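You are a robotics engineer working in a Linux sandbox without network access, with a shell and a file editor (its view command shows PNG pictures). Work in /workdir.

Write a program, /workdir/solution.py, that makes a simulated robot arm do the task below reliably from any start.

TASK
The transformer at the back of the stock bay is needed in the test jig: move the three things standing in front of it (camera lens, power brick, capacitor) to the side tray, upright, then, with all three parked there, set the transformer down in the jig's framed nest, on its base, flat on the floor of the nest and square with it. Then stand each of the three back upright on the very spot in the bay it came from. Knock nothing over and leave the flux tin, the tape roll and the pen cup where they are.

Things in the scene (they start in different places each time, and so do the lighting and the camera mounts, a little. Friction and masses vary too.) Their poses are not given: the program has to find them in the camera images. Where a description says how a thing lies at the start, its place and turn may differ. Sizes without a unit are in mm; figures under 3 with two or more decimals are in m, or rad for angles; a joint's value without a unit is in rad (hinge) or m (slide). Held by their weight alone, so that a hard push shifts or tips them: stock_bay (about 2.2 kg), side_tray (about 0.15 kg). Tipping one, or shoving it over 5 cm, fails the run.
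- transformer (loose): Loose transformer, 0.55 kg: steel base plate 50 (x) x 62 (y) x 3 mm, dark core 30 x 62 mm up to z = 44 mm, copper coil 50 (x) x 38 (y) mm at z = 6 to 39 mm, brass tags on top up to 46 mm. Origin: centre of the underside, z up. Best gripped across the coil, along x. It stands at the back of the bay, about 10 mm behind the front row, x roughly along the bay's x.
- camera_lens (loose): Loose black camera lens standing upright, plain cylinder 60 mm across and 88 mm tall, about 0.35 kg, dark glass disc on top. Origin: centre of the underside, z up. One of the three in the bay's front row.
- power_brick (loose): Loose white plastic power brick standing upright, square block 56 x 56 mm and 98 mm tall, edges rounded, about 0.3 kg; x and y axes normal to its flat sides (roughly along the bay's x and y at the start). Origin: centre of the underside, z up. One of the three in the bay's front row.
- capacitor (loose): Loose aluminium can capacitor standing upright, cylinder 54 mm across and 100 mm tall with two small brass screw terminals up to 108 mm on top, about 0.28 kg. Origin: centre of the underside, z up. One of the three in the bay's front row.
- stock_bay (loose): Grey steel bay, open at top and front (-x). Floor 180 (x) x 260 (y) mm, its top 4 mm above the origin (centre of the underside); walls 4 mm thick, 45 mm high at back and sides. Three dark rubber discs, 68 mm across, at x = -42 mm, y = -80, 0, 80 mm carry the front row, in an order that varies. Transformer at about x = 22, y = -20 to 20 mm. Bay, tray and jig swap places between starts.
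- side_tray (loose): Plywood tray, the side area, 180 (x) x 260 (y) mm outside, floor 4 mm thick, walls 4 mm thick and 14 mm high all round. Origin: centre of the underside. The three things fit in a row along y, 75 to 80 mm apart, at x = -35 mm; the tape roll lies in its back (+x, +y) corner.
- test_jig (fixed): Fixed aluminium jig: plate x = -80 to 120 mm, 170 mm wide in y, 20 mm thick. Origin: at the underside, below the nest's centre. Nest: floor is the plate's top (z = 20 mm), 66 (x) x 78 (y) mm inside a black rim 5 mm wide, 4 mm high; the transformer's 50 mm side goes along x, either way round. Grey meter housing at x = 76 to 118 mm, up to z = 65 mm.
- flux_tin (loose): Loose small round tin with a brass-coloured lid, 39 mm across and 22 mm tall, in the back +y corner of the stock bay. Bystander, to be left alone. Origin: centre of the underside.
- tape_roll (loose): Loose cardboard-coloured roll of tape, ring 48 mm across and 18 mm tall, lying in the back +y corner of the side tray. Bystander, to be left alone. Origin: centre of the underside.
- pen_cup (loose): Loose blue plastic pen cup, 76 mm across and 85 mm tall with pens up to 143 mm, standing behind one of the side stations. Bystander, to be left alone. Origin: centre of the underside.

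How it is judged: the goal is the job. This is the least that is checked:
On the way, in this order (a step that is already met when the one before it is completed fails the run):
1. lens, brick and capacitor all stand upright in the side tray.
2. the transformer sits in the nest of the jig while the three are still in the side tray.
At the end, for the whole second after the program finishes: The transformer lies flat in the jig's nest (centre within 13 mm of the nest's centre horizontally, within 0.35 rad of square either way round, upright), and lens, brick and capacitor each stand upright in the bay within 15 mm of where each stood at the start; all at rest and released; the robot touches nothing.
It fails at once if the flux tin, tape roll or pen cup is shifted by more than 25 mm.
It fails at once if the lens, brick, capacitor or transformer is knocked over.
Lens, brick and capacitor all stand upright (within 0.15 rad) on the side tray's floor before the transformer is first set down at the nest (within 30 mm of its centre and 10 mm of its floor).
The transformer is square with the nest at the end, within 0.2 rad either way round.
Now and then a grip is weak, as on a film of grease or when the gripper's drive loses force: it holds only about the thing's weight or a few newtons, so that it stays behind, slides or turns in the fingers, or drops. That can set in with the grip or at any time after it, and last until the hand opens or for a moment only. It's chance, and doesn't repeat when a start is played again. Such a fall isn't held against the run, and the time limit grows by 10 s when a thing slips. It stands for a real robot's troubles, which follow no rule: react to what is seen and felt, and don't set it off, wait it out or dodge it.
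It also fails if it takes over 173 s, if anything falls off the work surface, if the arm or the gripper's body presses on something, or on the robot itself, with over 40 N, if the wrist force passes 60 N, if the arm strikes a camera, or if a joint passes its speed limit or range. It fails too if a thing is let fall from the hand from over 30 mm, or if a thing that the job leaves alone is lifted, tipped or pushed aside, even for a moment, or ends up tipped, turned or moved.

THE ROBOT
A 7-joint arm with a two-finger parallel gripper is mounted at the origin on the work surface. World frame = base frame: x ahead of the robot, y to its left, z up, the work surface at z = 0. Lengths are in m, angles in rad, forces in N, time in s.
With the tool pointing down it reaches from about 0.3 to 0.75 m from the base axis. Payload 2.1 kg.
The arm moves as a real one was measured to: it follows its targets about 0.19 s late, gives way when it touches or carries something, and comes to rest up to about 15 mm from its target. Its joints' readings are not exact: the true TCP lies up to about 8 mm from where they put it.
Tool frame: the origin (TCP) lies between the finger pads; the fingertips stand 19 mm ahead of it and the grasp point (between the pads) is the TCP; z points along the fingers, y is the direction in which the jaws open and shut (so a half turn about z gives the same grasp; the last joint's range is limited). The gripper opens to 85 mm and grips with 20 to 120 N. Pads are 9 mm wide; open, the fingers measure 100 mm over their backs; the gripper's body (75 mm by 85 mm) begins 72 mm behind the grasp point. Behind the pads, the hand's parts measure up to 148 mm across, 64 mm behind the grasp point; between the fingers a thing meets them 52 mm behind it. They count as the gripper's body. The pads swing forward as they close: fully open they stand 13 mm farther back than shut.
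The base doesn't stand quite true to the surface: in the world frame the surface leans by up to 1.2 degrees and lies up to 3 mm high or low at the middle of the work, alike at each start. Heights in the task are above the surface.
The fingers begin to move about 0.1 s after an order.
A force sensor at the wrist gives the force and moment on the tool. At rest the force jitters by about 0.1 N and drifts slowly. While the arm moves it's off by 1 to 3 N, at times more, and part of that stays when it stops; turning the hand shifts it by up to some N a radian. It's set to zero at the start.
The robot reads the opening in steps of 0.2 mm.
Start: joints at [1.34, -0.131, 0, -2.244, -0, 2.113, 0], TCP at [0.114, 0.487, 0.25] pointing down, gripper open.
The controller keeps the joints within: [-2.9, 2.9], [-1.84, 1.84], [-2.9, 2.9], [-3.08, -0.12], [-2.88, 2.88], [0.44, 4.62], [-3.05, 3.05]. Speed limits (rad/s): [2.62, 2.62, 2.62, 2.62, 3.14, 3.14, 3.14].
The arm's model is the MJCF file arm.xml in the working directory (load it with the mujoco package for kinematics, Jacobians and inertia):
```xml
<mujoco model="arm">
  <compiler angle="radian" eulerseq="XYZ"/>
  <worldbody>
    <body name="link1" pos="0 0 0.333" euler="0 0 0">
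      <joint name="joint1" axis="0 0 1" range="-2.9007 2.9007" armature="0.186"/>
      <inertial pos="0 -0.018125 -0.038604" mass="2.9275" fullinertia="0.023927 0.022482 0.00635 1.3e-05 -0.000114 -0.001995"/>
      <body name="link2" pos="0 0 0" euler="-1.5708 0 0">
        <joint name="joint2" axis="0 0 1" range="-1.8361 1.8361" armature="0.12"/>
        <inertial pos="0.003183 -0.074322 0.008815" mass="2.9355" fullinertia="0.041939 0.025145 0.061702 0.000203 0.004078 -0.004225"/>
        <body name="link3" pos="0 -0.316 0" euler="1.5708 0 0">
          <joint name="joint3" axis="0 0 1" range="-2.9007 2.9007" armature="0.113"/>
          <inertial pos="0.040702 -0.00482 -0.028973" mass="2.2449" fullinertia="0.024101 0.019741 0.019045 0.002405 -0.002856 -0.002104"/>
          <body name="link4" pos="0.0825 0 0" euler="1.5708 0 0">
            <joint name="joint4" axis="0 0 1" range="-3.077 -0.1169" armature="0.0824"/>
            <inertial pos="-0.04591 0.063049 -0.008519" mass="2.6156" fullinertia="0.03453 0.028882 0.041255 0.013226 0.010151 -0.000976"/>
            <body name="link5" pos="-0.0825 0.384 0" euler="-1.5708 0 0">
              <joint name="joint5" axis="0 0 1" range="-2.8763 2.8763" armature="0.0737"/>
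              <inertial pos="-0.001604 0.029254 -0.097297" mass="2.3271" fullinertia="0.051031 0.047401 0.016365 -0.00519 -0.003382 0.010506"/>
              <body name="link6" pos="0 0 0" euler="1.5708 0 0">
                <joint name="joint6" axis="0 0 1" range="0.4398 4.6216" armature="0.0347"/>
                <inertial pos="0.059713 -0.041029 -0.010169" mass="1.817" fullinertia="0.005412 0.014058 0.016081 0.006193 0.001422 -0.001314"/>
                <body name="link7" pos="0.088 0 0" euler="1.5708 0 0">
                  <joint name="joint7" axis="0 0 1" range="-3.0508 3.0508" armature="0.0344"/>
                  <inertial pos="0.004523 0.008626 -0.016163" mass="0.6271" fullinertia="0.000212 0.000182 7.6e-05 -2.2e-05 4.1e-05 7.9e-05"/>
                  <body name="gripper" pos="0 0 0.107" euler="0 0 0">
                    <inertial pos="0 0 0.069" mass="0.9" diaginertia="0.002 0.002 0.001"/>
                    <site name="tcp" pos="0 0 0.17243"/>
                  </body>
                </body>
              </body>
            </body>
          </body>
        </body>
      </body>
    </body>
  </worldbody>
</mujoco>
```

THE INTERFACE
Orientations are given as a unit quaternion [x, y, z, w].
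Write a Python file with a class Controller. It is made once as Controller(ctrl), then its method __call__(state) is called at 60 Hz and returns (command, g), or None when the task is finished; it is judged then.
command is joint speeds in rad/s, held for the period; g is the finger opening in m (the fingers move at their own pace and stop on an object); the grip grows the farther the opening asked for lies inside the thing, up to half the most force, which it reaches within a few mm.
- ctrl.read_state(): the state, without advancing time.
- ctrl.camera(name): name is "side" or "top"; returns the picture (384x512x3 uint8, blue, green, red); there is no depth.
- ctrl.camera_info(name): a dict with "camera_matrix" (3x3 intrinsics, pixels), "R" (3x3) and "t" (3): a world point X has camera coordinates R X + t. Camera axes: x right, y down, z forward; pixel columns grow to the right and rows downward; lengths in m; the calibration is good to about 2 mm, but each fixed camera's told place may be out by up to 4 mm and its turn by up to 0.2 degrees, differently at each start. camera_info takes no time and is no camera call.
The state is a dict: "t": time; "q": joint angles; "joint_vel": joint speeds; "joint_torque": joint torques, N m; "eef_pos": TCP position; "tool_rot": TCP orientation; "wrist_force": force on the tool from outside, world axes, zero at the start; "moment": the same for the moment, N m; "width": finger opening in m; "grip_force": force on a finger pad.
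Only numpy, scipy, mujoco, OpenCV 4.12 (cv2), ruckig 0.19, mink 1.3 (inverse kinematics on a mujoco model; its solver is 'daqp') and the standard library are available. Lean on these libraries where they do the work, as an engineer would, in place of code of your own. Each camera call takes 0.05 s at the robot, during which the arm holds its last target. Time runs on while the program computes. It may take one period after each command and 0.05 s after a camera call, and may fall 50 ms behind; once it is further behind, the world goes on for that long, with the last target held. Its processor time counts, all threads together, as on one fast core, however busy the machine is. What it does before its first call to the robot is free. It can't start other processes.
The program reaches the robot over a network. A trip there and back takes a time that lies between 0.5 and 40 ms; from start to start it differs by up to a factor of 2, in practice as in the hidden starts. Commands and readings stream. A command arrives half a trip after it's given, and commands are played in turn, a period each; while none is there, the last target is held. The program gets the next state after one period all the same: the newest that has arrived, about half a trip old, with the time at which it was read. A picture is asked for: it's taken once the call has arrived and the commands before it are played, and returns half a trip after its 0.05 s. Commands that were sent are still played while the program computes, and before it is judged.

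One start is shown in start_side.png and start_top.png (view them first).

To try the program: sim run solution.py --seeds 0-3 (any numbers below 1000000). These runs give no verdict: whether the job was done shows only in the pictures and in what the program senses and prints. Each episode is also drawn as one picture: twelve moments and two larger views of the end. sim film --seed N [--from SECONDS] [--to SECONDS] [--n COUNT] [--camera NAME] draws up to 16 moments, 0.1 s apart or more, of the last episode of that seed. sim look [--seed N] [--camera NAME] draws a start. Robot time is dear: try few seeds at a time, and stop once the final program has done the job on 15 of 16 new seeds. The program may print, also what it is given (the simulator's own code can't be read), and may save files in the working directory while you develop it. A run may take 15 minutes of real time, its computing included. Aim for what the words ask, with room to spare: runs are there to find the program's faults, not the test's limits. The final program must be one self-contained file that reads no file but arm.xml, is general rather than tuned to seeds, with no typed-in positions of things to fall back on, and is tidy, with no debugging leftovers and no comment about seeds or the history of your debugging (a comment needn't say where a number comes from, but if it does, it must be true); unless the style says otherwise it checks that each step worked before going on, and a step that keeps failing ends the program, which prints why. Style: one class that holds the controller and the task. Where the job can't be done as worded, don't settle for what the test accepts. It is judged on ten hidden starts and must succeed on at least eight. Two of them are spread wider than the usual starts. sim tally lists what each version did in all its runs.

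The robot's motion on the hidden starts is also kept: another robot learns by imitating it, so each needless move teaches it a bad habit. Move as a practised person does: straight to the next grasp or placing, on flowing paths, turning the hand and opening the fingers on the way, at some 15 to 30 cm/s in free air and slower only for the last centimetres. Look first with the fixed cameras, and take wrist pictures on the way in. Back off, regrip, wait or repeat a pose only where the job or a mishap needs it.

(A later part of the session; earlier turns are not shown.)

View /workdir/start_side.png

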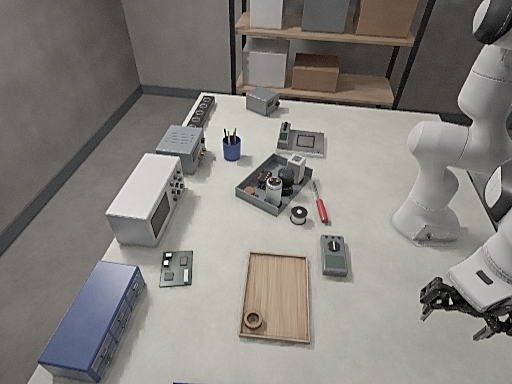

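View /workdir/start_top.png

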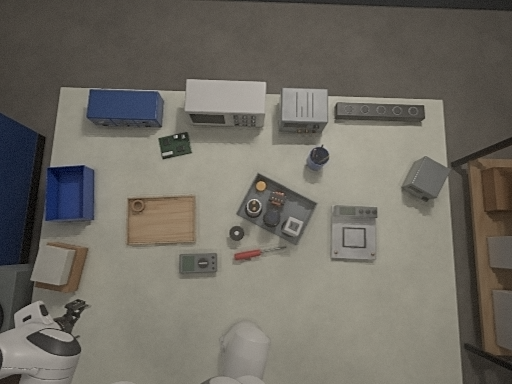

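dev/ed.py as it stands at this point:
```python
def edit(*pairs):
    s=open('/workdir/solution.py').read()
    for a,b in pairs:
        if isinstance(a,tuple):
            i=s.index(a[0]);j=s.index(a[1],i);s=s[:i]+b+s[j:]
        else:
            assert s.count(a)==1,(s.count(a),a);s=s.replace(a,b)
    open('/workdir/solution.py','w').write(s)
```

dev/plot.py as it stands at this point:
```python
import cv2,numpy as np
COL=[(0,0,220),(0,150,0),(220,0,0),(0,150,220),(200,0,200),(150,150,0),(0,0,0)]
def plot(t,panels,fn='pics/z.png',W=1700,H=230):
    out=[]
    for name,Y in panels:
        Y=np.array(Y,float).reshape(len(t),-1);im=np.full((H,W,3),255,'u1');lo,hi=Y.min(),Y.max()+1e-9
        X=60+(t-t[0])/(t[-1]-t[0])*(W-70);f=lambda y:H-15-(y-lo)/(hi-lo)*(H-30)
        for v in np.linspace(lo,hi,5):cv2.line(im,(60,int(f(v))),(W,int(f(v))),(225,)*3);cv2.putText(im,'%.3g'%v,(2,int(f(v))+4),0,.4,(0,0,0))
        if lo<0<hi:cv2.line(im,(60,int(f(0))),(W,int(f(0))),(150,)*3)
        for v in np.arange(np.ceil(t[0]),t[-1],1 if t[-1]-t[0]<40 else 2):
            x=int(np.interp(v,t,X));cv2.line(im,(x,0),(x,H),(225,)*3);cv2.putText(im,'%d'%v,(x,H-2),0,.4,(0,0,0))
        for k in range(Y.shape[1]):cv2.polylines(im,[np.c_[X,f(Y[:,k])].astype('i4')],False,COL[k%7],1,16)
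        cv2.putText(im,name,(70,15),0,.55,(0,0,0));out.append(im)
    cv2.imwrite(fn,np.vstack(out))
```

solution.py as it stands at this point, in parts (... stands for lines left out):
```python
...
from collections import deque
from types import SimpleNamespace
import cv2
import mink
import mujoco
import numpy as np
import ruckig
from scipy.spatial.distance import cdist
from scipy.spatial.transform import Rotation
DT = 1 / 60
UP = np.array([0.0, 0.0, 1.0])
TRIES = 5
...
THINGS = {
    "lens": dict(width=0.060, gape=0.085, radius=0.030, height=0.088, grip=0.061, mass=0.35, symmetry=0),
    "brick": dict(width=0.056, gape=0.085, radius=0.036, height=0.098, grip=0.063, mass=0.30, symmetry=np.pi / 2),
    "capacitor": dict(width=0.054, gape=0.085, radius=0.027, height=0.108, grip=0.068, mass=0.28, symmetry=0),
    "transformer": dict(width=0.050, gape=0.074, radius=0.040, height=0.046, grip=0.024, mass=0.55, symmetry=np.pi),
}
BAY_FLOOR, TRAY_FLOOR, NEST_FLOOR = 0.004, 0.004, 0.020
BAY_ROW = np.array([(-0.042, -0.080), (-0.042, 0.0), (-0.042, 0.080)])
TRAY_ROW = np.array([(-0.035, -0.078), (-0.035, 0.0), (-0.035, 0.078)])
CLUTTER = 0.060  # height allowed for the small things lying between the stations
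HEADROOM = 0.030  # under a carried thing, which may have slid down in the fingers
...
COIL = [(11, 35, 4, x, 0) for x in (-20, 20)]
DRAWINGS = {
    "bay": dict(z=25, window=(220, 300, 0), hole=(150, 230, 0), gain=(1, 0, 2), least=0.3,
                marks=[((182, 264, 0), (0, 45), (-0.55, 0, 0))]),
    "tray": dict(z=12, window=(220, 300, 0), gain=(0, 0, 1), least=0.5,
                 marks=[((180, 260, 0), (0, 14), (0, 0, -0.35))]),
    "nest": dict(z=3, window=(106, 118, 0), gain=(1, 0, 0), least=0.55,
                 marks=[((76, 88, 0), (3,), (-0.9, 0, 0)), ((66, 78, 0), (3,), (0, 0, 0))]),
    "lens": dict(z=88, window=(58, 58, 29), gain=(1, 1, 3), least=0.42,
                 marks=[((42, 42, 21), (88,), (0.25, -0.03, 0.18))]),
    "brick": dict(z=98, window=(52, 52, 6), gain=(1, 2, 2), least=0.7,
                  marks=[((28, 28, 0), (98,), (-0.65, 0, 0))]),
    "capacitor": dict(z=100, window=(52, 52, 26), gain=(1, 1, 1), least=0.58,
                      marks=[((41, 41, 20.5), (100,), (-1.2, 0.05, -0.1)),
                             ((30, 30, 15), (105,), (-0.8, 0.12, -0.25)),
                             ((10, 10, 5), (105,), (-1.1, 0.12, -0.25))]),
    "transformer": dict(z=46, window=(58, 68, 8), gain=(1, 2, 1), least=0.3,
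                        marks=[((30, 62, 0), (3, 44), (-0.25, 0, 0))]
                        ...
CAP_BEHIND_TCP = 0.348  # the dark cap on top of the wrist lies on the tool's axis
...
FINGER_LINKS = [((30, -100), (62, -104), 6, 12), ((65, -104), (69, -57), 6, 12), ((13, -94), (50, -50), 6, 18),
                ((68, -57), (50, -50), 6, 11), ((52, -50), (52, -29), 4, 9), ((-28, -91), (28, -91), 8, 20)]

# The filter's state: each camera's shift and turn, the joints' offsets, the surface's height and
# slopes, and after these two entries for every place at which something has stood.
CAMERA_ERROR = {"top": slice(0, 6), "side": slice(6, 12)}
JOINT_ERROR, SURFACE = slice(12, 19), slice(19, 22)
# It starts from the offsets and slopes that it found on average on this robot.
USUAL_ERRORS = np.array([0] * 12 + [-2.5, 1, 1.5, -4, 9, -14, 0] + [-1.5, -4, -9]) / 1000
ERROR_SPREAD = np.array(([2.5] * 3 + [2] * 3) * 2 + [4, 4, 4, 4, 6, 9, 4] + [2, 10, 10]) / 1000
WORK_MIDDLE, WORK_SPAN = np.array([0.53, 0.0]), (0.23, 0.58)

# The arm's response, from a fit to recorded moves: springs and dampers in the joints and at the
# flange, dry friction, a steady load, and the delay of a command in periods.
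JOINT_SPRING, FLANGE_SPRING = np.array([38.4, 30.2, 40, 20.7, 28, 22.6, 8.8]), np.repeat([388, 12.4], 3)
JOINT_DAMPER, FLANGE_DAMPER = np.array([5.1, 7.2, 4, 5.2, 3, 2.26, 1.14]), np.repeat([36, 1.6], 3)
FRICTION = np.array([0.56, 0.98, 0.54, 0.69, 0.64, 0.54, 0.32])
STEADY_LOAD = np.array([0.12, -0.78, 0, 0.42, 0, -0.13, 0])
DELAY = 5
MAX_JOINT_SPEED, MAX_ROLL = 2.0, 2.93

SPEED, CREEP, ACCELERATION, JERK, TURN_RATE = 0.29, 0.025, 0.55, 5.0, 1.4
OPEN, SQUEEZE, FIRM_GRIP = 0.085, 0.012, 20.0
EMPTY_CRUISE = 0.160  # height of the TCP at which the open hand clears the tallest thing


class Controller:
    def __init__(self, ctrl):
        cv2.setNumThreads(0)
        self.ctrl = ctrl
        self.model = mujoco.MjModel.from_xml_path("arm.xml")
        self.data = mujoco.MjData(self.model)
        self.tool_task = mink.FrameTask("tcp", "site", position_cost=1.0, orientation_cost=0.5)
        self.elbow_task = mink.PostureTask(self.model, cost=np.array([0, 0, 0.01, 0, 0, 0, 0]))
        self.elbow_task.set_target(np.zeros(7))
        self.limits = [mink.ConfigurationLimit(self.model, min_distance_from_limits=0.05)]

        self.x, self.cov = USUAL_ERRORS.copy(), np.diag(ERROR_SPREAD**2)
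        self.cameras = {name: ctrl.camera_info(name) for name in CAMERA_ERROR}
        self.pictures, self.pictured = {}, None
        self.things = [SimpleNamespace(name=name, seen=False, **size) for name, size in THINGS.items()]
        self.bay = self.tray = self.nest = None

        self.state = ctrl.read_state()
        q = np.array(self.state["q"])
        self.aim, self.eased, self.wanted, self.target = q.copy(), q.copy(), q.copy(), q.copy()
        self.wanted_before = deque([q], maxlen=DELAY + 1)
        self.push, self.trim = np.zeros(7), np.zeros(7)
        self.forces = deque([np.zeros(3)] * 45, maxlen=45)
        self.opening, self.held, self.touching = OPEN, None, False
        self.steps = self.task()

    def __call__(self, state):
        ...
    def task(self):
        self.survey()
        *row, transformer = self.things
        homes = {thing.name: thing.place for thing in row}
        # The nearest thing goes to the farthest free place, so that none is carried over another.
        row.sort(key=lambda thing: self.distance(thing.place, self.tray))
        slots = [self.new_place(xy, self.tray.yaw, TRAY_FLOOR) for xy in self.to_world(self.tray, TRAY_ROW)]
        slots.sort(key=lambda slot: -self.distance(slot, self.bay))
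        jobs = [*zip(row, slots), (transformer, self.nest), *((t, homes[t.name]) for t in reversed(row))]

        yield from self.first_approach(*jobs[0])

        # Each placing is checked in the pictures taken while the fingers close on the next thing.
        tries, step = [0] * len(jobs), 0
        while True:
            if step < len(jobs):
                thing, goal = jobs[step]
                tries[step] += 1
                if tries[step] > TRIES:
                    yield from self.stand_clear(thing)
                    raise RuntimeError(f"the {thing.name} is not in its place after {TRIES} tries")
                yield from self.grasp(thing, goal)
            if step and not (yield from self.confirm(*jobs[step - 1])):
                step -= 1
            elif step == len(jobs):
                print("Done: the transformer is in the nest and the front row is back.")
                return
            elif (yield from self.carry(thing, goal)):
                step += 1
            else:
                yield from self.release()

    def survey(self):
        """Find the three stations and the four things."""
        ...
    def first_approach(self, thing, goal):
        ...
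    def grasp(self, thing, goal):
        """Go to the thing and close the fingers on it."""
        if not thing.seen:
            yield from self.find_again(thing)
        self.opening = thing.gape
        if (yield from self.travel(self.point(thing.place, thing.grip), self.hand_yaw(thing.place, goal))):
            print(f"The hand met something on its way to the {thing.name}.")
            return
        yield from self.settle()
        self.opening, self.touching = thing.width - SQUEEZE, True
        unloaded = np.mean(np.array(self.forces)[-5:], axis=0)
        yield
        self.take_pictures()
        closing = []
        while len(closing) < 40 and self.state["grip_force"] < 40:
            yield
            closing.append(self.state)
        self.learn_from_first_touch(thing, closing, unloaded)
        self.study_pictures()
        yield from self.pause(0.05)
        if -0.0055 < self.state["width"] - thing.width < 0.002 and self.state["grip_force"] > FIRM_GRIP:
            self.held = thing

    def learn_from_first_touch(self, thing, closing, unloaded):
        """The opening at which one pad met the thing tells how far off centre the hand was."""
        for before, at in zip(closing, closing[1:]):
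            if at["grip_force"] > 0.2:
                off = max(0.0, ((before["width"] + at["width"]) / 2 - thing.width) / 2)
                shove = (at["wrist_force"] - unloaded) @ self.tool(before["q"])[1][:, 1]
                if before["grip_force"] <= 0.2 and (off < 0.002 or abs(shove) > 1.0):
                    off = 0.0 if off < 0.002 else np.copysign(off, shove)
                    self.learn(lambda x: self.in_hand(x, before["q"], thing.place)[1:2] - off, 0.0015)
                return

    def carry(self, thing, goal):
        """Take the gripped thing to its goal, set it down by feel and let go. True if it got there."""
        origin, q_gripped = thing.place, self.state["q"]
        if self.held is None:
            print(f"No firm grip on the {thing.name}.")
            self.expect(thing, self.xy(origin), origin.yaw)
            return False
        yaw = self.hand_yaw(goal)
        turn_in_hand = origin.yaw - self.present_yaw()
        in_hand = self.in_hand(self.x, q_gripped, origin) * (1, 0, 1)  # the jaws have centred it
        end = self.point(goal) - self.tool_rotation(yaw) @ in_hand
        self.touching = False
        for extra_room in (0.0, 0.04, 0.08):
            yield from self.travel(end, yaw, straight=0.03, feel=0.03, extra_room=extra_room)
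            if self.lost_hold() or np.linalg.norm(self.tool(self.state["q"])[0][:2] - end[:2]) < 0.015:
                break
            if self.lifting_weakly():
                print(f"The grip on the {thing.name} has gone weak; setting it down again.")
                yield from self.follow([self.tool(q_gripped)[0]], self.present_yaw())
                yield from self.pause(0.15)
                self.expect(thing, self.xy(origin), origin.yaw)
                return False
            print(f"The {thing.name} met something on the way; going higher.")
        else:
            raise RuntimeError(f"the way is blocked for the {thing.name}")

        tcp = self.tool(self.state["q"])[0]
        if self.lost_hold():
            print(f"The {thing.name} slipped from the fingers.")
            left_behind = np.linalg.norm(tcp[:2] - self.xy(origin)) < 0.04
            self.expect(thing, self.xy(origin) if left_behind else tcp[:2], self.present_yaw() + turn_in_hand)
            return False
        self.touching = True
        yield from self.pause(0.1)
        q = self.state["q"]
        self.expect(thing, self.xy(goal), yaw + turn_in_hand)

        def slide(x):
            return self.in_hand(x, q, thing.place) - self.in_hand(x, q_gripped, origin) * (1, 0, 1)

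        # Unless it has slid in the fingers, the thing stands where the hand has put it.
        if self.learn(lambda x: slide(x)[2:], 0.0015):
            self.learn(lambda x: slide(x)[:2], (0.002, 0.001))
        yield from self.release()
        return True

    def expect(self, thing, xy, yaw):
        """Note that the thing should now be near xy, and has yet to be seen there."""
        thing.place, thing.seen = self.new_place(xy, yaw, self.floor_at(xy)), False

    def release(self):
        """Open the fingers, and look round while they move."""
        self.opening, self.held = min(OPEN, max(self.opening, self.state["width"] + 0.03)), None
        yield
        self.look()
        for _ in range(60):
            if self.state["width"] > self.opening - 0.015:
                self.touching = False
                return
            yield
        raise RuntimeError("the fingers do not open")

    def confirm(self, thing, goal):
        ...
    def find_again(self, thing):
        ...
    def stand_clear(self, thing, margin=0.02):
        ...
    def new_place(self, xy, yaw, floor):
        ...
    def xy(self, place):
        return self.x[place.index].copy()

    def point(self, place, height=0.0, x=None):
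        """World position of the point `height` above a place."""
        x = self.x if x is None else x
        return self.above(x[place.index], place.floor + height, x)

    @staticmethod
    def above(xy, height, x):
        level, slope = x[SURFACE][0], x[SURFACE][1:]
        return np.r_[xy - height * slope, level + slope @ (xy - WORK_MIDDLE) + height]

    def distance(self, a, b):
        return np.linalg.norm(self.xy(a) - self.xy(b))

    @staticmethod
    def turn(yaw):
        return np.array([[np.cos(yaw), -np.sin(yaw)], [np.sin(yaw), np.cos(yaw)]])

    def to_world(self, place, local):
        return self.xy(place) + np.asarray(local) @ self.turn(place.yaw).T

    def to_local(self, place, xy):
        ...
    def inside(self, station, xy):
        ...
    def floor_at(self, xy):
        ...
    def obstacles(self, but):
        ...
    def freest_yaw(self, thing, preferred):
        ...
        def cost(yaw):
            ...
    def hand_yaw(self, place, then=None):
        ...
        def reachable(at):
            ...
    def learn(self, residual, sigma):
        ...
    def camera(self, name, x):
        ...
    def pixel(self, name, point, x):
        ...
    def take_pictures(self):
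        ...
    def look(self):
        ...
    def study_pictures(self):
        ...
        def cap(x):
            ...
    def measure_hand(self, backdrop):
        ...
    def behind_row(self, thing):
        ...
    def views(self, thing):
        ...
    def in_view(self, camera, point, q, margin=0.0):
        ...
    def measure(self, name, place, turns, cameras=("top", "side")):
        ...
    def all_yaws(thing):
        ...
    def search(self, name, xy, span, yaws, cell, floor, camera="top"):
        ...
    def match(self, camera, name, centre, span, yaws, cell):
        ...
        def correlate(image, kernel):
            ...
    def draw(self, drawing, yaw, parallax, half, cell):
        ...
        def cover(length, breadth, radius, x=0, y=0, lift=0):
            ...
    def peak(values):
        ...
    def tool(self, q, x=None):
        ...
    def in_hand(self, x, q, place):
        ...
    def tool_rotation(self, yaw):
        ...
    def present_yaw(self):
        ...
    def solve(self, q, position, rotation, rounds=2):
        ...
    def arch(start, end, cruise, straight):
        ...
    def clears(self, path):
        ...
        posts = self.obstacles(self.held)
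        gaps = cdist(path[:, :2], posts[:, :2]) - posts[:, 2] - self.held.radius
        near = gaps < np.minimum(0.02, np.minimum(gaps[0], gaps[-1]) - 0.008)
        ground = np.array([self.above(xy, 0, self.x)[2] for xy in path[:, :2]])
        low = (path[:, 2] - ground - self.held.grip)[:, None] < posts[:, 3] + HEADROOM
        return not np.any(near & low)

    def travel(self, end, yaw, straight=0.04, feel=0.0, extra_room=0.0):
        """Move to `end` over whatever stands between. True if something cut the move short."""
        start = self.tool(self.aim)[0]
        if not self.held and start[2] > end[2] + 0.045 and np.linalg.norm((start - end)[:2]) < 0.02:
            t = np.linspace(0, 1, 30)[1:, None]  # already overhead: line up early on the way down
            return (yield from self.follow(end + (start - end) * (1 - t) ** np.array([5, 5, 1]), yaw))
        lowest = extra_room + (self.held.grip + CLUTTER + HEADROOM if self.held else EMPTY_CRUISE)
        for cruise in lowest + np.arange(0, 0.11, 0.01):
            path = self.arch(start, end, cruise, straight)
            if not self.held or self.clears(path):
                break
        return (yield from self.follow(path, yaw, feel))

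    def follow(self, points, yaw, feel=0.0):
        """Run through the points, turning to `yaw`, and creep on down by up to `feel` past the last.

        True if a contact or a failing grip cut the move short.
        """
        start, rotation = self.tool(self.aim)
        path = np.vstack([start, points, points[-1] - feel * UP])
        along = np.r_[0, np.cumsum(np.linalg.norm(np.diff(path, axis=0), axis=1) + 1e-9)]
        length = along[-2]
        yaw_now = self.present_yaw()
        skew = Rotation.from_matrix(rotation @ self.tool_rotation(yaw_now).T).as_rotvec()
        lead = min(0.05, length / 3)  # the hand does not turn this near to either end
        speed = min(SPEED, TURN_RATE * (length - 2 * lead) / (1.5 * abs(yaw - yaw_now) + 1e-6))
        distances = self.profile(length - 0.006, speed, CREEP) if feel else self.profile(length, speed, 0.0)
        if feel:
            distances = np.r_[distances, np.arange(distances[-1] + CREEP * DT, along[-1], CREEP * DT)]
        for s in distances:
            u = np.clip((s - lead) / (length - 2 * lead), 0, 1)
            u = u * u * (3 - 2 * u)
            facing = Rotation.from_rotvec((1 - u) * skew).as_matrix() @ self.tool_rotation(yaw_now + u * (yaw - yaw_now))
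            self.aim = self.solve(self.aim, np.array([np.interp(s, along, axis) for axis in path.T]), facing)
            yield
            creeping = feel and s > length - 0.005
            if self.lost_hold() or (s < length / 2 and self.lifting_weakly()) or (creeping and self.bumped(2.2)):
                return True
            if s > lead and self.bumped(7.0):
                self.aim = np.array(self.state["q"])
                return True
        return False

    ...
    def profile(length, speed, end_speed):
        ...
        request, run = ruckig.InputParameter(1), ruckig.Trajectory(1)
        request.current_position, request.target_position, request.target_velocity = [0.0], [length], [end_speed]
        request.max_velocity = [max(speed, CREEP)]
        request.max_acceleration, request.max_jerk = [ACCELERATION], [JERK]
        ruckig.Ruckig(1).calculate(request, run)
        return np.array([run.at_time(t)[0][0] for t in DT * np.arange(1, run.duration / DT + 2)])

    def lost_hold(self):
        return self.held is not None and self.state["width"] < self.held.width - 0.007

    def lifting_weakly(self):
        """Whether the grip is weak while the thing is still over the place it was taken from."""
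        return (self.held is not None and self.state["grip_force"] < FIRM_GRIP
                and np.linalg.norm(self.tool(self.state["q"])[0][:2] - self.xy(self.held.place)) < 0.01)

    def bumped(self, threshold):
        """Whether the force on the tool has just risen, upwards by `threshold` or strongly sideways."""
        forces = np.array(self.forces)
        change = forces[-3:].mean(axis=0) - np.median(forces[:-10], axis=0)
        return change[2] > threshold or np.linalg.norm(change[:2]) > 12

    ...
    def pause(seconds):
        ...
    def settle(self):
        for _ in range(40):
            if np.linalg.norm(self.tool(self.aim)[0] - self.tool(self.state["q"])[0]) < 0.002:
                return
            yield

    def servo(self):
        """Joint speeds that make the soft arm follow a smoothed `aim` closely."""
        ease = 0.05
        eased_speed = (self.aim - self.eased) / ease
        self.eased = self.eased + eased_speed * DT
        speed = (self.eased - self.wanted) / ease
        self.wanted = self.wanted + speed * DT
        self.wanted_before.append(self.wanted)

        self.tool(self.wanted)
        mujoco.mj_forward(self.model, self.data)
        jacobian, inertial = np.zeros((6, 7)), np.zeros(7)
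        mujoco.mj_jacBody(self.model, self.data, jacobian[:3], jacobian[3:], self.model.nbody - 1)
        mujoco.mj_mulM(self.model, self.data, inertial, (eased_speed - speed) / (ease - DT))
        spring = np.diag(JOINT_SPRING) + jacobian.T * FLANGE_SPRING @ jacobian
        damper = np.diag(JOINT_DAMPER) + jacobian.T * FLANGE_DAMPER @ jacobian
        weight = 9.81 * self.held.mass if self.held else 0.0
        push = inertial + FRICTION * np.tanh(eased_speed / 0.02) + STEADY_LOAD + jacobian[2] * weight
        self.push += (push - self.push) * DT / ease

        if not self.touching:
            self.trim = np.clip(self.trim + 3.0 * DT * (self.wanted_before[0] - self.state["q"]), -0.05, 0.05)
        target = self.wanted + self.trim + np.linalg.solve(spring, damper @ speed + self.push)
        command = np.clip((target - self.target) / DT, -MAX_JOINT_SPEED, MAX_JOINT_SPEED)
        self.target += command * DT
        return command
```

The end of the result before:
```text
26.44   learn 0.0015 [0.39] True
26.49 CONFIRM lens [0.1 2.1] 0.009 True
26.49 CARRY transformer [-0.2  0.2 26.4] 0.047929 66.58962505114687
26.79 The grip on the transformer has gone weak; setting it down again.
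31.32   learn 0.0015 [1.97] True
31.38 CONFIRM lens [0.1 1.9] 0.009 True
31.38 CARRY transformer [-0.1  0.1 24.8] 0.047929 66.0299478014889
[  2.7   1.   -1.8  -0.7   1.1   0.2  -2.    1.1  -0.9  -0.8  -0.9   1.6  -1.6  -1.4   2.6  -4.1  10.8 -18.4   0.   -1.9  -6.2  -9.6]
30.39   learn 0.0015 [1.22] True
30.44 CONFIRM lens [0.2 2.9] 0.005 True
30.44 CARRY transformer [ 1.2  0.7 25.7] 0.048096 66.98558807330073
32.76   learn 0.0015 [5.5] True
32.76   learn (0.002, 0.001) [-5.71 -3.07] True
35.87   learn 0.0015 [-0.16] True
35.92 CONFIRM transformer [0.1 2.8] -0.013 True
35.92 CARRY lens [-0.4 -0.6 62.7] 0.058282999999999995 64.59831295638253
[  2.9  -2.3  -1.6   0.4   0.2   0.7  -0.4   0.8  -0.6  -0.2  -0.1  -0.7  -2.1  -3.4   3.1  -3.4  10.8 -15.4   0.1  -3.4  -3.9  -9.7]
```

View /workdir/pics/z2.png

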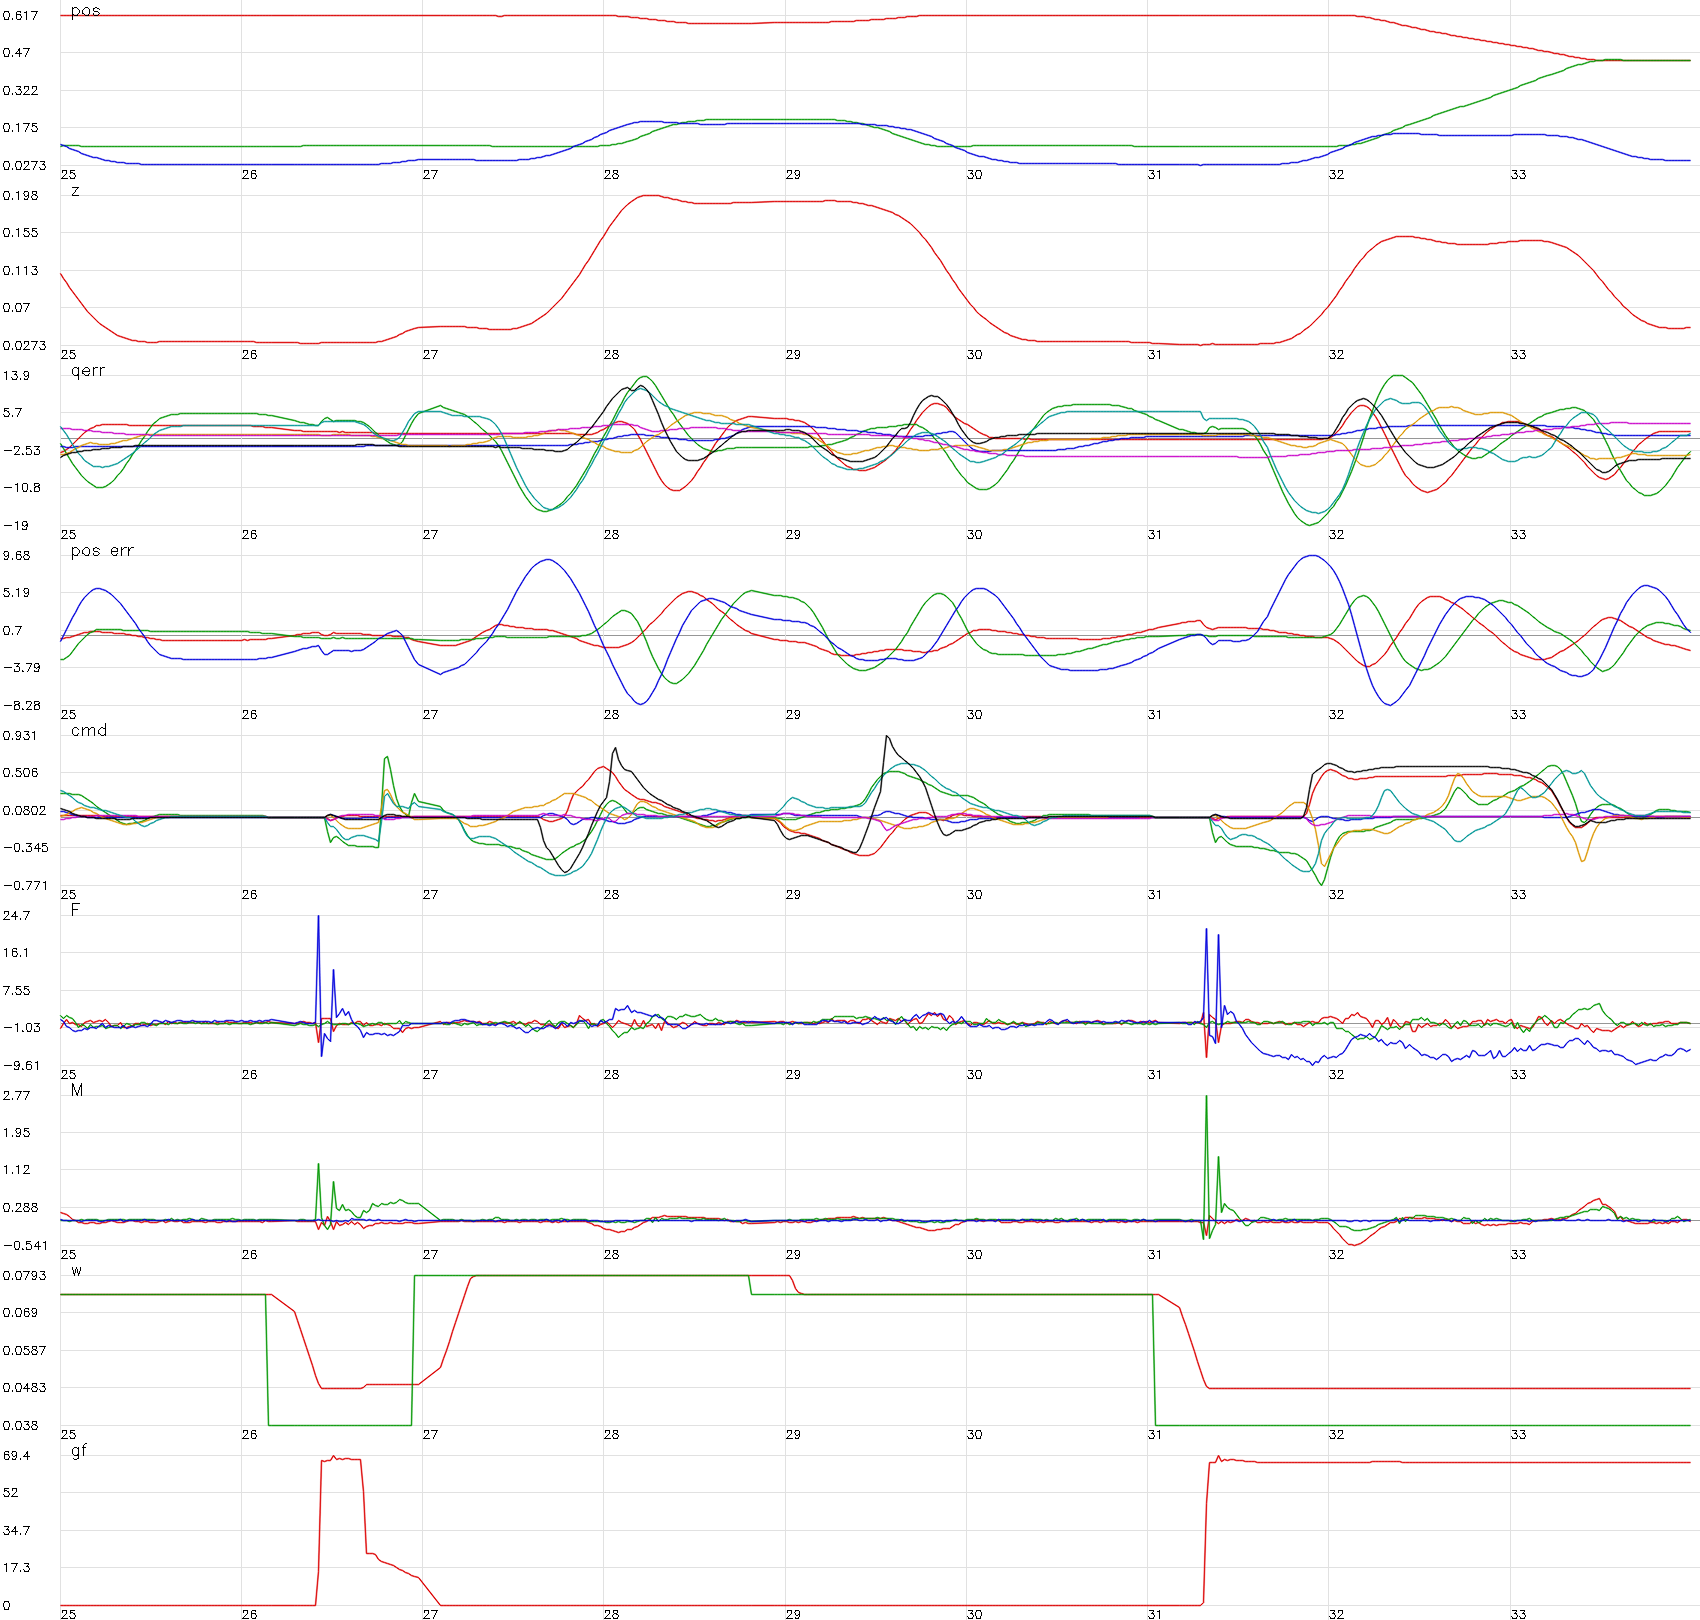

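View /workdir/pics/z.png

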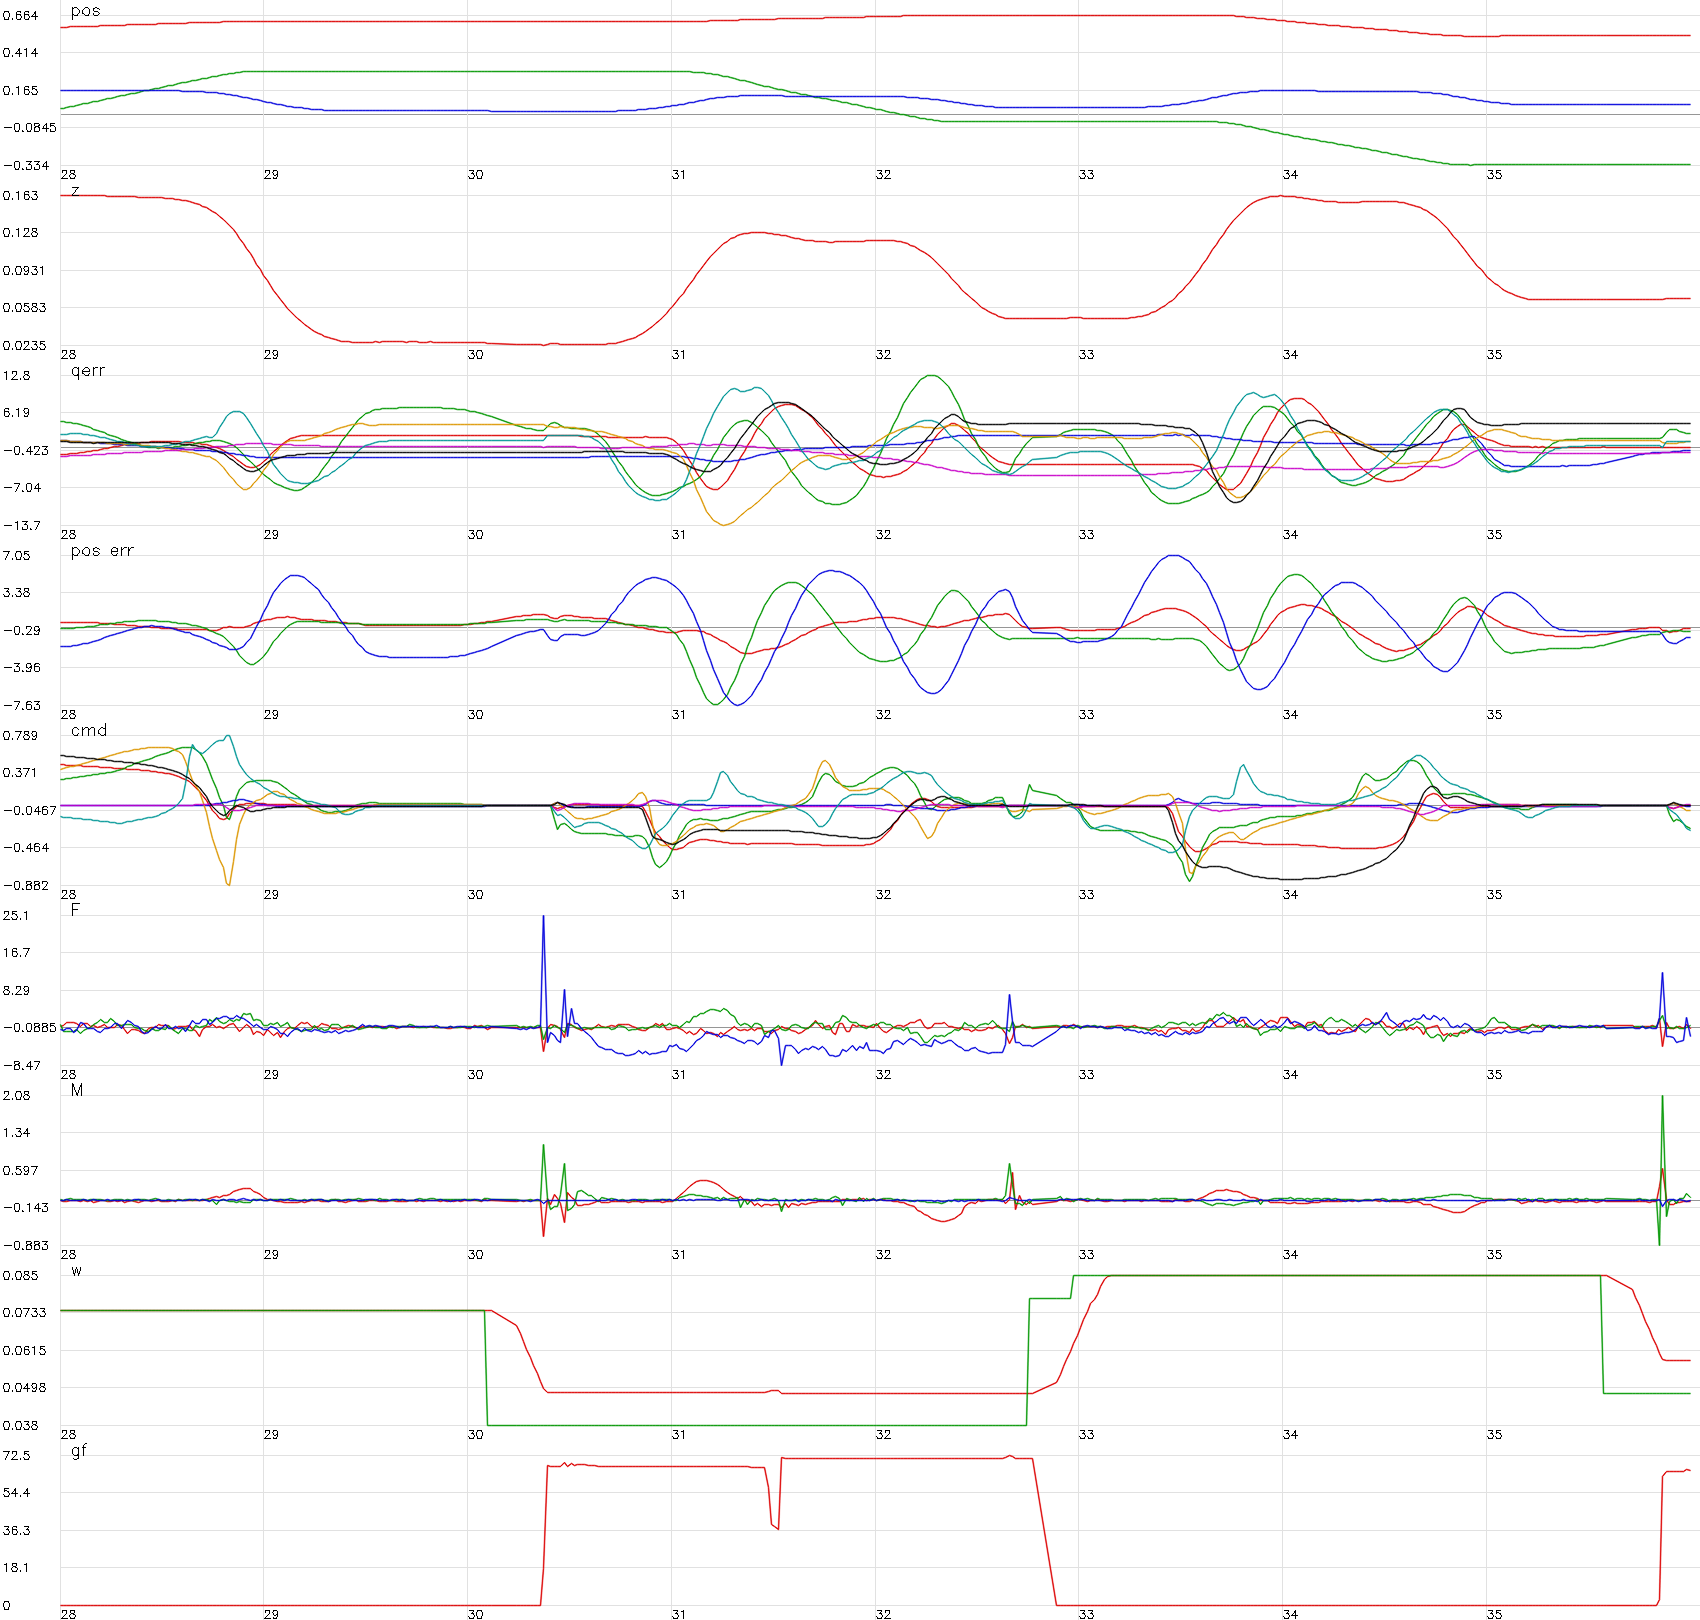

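```bash
cd /workdir/dev; python - <<'E'
from ed import edit
edit(
("0.085, 0.012, 20.0","0.085, 0.012, 45.0"),
("""self.state["grip_force"] < 40:""","""self.state["grip_force"] < FIRM_GRIP:"""),
("[-2.5, 1, 1.5, -4, 9, -14, 0] + [-1.5, -4, -9]","[-2, -1, 2, -3, 12.5, -16, 0] + [-2.5, -4.5, -8.5]"),
("""                step += 1
            else:
                yield from self.release()
""","""                step += 1
"""),
("""        unloaded = np.mean(np.array(self.forces)[-5:], axis=0)
""","""        self.unloaded = np.mean(np.array(self.forces)[-5:], axis=0)
"""),
("self.learn_from_first_touch(thing, closing, unloaded)","self.learn_from_first_touch(thing, closing)"),
("thing, closing, unloaded):","thing, closing):"),
("""(at["wrist_force"] - unloaded)""","""(at["wrist_force"] - self.unloaded)"""),
("""        self.forces = deque([np.zeros(3)] * 45, maxlen=45)
""","""        self.unloaded = np.zeros(3)
        self.forces = deque([self.unloaded] * FORCE_MEMORY, maxlen=FORCE_MEMORY)
"""),
("EMPTY_CRUISE = 0.160","FORCE_MEMORY = 45  # periods against which a change of force is judged\nEMPTY_CRUISE = 0.160"),
(("    def carry(self","    def expect"),'''    def carry(self, thing, goal):
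        """Take the gripped thing to its goal, set it down by feel and let go. True if it got there."""
        origin, q_gripped, yaw_gripped = thing.place, self.state["q"], self.present_yaw()
        if self.held is None:
            print(f"No firm grip on the {thing.name}.")
            self.expect(thing, self.xy(origin), origin.yaw)
            yield from self.release()
            return False

        def as_gripped(x):
            return self.in_hand(x, q_gripped, origin) * (1, 0, 1)  # the jaws have centred it

        self.touching = False
        bound_for, yaw = goal, self.hand_yaw(goal)
        for extra_room in (0.0, 0.04, 0.08, 0.12):
            end = self.point(bound_for) - self.tool_rotation(yaw) @ as_gripped(self.x)
            outcome = yield from self.travel(end, yaw, straight=0.03, feel=0.03, extra_room=extra_room,
                                             lift=bound_for is goal)
            tcp = self.tool(self.state["q"])[0]
            if outcome == "weak":
                print(f"The grip on the {thing.name} has gone weak; setting it down to grip it anew.")
                bound_for, yaw = origin, yaw_gripped
            elif outcome == "bump" and np.linalg.norm((tcp - end)[:2]) > 0.015:
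                print(f"The {thing.name} met something on the way; going higher.")
            else:
                break
        else:
            raise RuntimeError(f"the way is blocked for the {thing.name}")
        if outcome == "bump":  # sooner than expected: make sure that the floor bears it
            self.forces.extend([self.unloaded] * FORCE_MEMORY)
            outcome = yield from self.follow([tcp - 0.002 * UP], yaw, feel=0.08)

        if outcome == "lost":
            print(f"The {thing.name} slipped from the fingers.")
            left_behind = np.linalg.norm(tcp[:2] - self.xy(origin)) < 0.04
            self.expect(thing, self.xy(origin) if left_behind else tcp[:2],
                        origin.yaw + self.present_yaw() - yaw_gripped)
            self.opening, self.held = OPEN, None
            yield from self.pause(0.3)
            self.forces.extend([self.state["wrist_force"]] * FORCE_MEMORY)
            return False

        self.touching = True
        yield from self.pause(0.1)
        q = self.state["q"]
        self.expect(thing, self.xy(bound_for), origin.yaw + yaw - yaw_gripped)
        thing.seen = bound_for is origin
        # Unless it has slid in the fingers, the thing stands just where the hand has put it.
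        self.learn(lambda x: self.in_hand(x, q, thing.place) - as_gripped(x),
                   (0.005, 0.001, 0.02) if self.slid else (0.002, 0.001, 0.0015))
        yield from self.release()
        return bound_for is goal

'''),
("            self.held = thing\n","            self.held, self.slid = thing, False\n"),
("self.opening, self.held, self.touching = OPEN, None, False","self.opening, self.held, self.touching, self.slid = OPEN, None, False, False"),
("""        try:
            next""","""        self.slid = self.slid or state["grip_force"] < FIRM_GRIP
        try:
            next"""),
("""                self.touching = False
                return
""","""                self.touching = False
                self.forces.extend([self.state["wrist_force"]] * FORCE_MEMORY)
                return
"""),
("""        if (yield from self.travel(self.point(thing.place, thing.grip), self.hand_yaw(thing.place, goal))):
""","""        end = self.point(thing.place, thing.grip)
        away = np.linalg.norm((self.tool(self.aim)[0] - end)[:2]) > 0.025
        if (yield from self.travel(end, self.hand_yaw(thing.place, goal), lift=away)) == "bump":
"""),
(("    def travel","        for cruise"),'''    def travel(self, end, yaw, straight=0.04, feel=0.0, extra_room=0.0, lift=True):
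        """Move to `end` over whatever stands between, or without a lift if it is just below."""
        start = self.tool(self.aim)[0]
        if not lift:
            t = np.linspace(0, 1, 30)[1:, None]
            return (yield from self.follow(end + (start - end) * (1 - t) ** np.array([5, 5, 1]), yaw, feel))
        lowest = EMPTY_CRUISE
        if self.held:
            hop = max(start[2], end[2]) + 0.01 + np.linalg.norm((start - end)[:2])
            lowest = min(self.held.grip + CLUTTER + HEADROOM, hop)
'''),
("for cruise in lowest + np","for cruise in lowest + extra_room + np"),
("True if a contact or a failing grip cut the move short.","""Returns what cut the move short, if anything: the held thing "lost", its grip "weak" while
        it is being lifted, a "touch" while creeping or a "bump" before that."""),
("self.profile(length - 0.006, speed","self.profile(max(length - 0.006, 0.002), speed"),
(("            self.aim = self.solve(self.aim, np.array([np.interp","    @staticmethod\n    def profile"),'''            position = np.array([np.interp(s, along, axis) for axis in path.T])
            self.aim = self.solve(self.aim, position, facing)
            yield
            if self.held and self.state["width"] < self.held.width - 0.007:
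                return "lost"
            lifting = s < length / 2 and position[2] > start[2] and np.linalg.norm((position - start)[:2]) < 0.01
            if self.held and lifting and self.state["grip_force"] < FIRM_GRIP and self.over_origin(start, path):
                return "weak"
            if feel and s > length - 0.005 and self.bumped(2.2):
                return "touch"
            if s > lead and self.bumped(7.0):
                self.aim = np.array(self.state["q"])
                return "bump"
        return None

'''),
("""            lifting = s < length / 2 and position[2] > start[2] and np.linalg.norm((position - start)[:2]) < 0.01
            if self.held and lifting and self.state["grip_force"] < FIRM_GRIP and self.over_origin(start, path):
""","""            if (self.held and self.state["grip_force"] < FIRM_GRIP and s < length / 2 and rises
                    and np.linalg.norm(position[:2] - self.xy(self.held.place)) < 0.012):
"""),
("        length = along[-2]\n","        length, rises = along[-2], path[:, 2].max() > start[2] + 0.01\n"),
(("    def lost_hold","    def bumped"),""),
("""        for _ in range(40):
            if np.linalg.norm(self.tool(self.aim)[0] - self.tool(self.state["q"])[0]) < 0.002:""",
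'''        """Let the lagging arm arrive."""
        for _ in range(40):
            if np.all(np.abs(self.tool(self.aim)[0] - self.tool(self.state["q"])[0]) < (0.0025, 0.0025, 0.0035)):'''),
("self.aim, self.eased, self.wanted, self.target = q.copy(), q.copy(), q.copy(), q.copy()","self.aim, self.smoothed, self.target = q.copy(), np.tile(q, (3, 1)), q.copy()"),
(("        ease = 0.05","        mujoco.mj_forward"),'''        rates = (np.vstack([self.aim, self.smoothed[:-1]]) - self.smoothed) / SMOOTHING
        wanted, speed, acceleration = self.smoothed[2], rates[2], (rates[1] - rates[2]) / SMOOTHING
        self.smoothed = self.smoothed + rates * DT
        self.wanted_before.append(wanted)

        self.tool(wanted)
'''),
("(eased_speed - speed) / (ease - DT))","acceleration)"),
("push = inertial + FRICTION * np.tanh(eased_speed / 0.02)","push = FRICTION * np.tanh(rates[1] / 0.015)"),
("(push - self.push) * DT / ease","(push - self.push) * DT / SMOOTHING"),
("target = self.wanted + self.trim + np.linalg.solve(spring, damper @ speed + self.push)","target = wanted + self.trim + np.linalg.solve(spring, inertial + damper @ speed + self.push)"),
("self.trim + 3.0 * DT","self.trim + TRIM_RATE * DT"),
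("MAX_JOINT_SPEED, MAX_ROLL = 2.0","SMOOTHING, TRIM_RATE = 0.05, 2.0\nMAX_JOINT_SPEED, MAX_ROLL = 2.0"),
)
E
cd ..; python dev/fit2.py 14; python dev/fit2.py 11; cat > dev/fake.py <<'E'
import sys;sys.path.insert(0,'.')
import numpy as np,mujoco,solution as S
from plot import plot
def run(delay=5,fs=1.):
    m=mujoco.MjModel.from_xml_path('arm.xml');m.opt.gravity[:]=0;m.opt.timestep=1/1200;m.dof_frictionloss[:]=S.FRICTION*fs;m.opt.noslip_iterations=3;d=mujoco.MjData(m);d.qpos[:]=[1.34,-.131,0,-2.244,0,2.113,0]
    st=lambda:dict(q=d.qpos.copy(),wrist_force=np.zeros(3),grip_force=0,width=.085)
    class W:read_state=staticmethod(st);camera_info=staticmethod(lambda n:0)
    class C(S.Controller):
        def task(s):
            for p,y in(((.5,.3,.07),0),((.62,.1,.03),.3),((.45,-.4,.07),-.3),((.66,0,.04),0)):
                yield from s.travel(np.array(p),y);yield from s.settle();n.append(1e3*(s.tool(s.aim)[0]-s.tool(s.state['q'])[0]));yield from s.pause(.4)
    n=[];c=C(W);Q=[d.qpos.copy()]*8;L=[];J=np.zeros((6,7))
    while (r:=c(st())):
        L.append(np.r_[1e3*(c.tool(c.wanted_before[0])[0]-c.tool(d.qpos)[0]),r[0],d.qvel]);Q.append(Q[-1]+r[0]/60)
        for k in range(20):
            mujoco.mj_step1(m,d);mujoco.mj_jacBody(m,d,J[:3],J[3:],m.nbody-1);e=Q[-1-delay]+(Q[-delay]-Q[-1-delay])*k/20-d.qpos
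            d.qfrc_applied=S.JOINT_SPRING*e-S.JOINT_DAMPER*d.qvel+J.T@(S.FLANGE_SPRING*(J@e)-S.FLANGE_DAMPER*(J@d.qvel))-S.STEADY_LOAD;mujoco.mj_step2(m,d)
    L=np.array(L);print(delay,fs,len(L)/60,abs(L[:,:3]).max(0).round(1),L[:,:3].std(0).round(2),abs(L[:,3:10]).max());return L
run(4);run(6);run(5,.75);run(5,1.25);L=run()
plot(np.arange(len(L))/60,[('err',L[:,:3]),('cmd',L[:,3:10]),('v',L[:,10:])])
E
python dev/fake.py
```

View /workdir/pics/z.png

```text
[2167 2500  149 2256  254 2260 2132]
[ 37.726  28.949  34.9    23.308  27.531  23.129   9.225 399.65   13.234]
[ 4.935  7.134  3.384  5.673  2.911  2.306  1.158 36.45   1.697]
[0.087 0.571 1.088 0.539 0.724 0.697 0.547 0.35 ]
[ 0.153 -1.008 -0.002  0.547 -0.044 -0.094 -0.007 -0.095 -0.003  0.014]
7.686120575064969
1.1879365033775333
[1941 2281  180 1985   78 2033 1921]
[ 35.921  29.102  30.657  22.001  24.814  23.097   8.671 403.385  12.847]
[ 4.575  7.011  4.053  5.462  2.647  2.303  1.103 37.53   1.634]
[0.087 0.568 1.042 0.471 0.713 0.647 0.538 0.332]
[ 0.126 -0.884 -0.001  0.466 -0.037 -0.103 -0.008  0.094 -0.006  0.016]
7.426612237843841
1.4036022989905768
4 1.0 12.416666666666666 [6.5 7.5 3.9] [1.92 2.24 1.83] 0.8719446982151524
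6 1.0 13.316666666666666 [3.8 5.9 4.8] [1.55 2.49 2.02] 0.9755378445602814
5 0.75 12.15 [2.5 2.4 2.5] [1.28 1.19 0.93] 0.9062094246869856
5 1.25 12.15 [4.1 2.9 3.5] [1.57 1.22 1.22] 0.9085654541092625
5 1.0 12.133333333333333 [2.  2.5 2.4] [0.77 1.07 0.81] 0.9074520448425849
```

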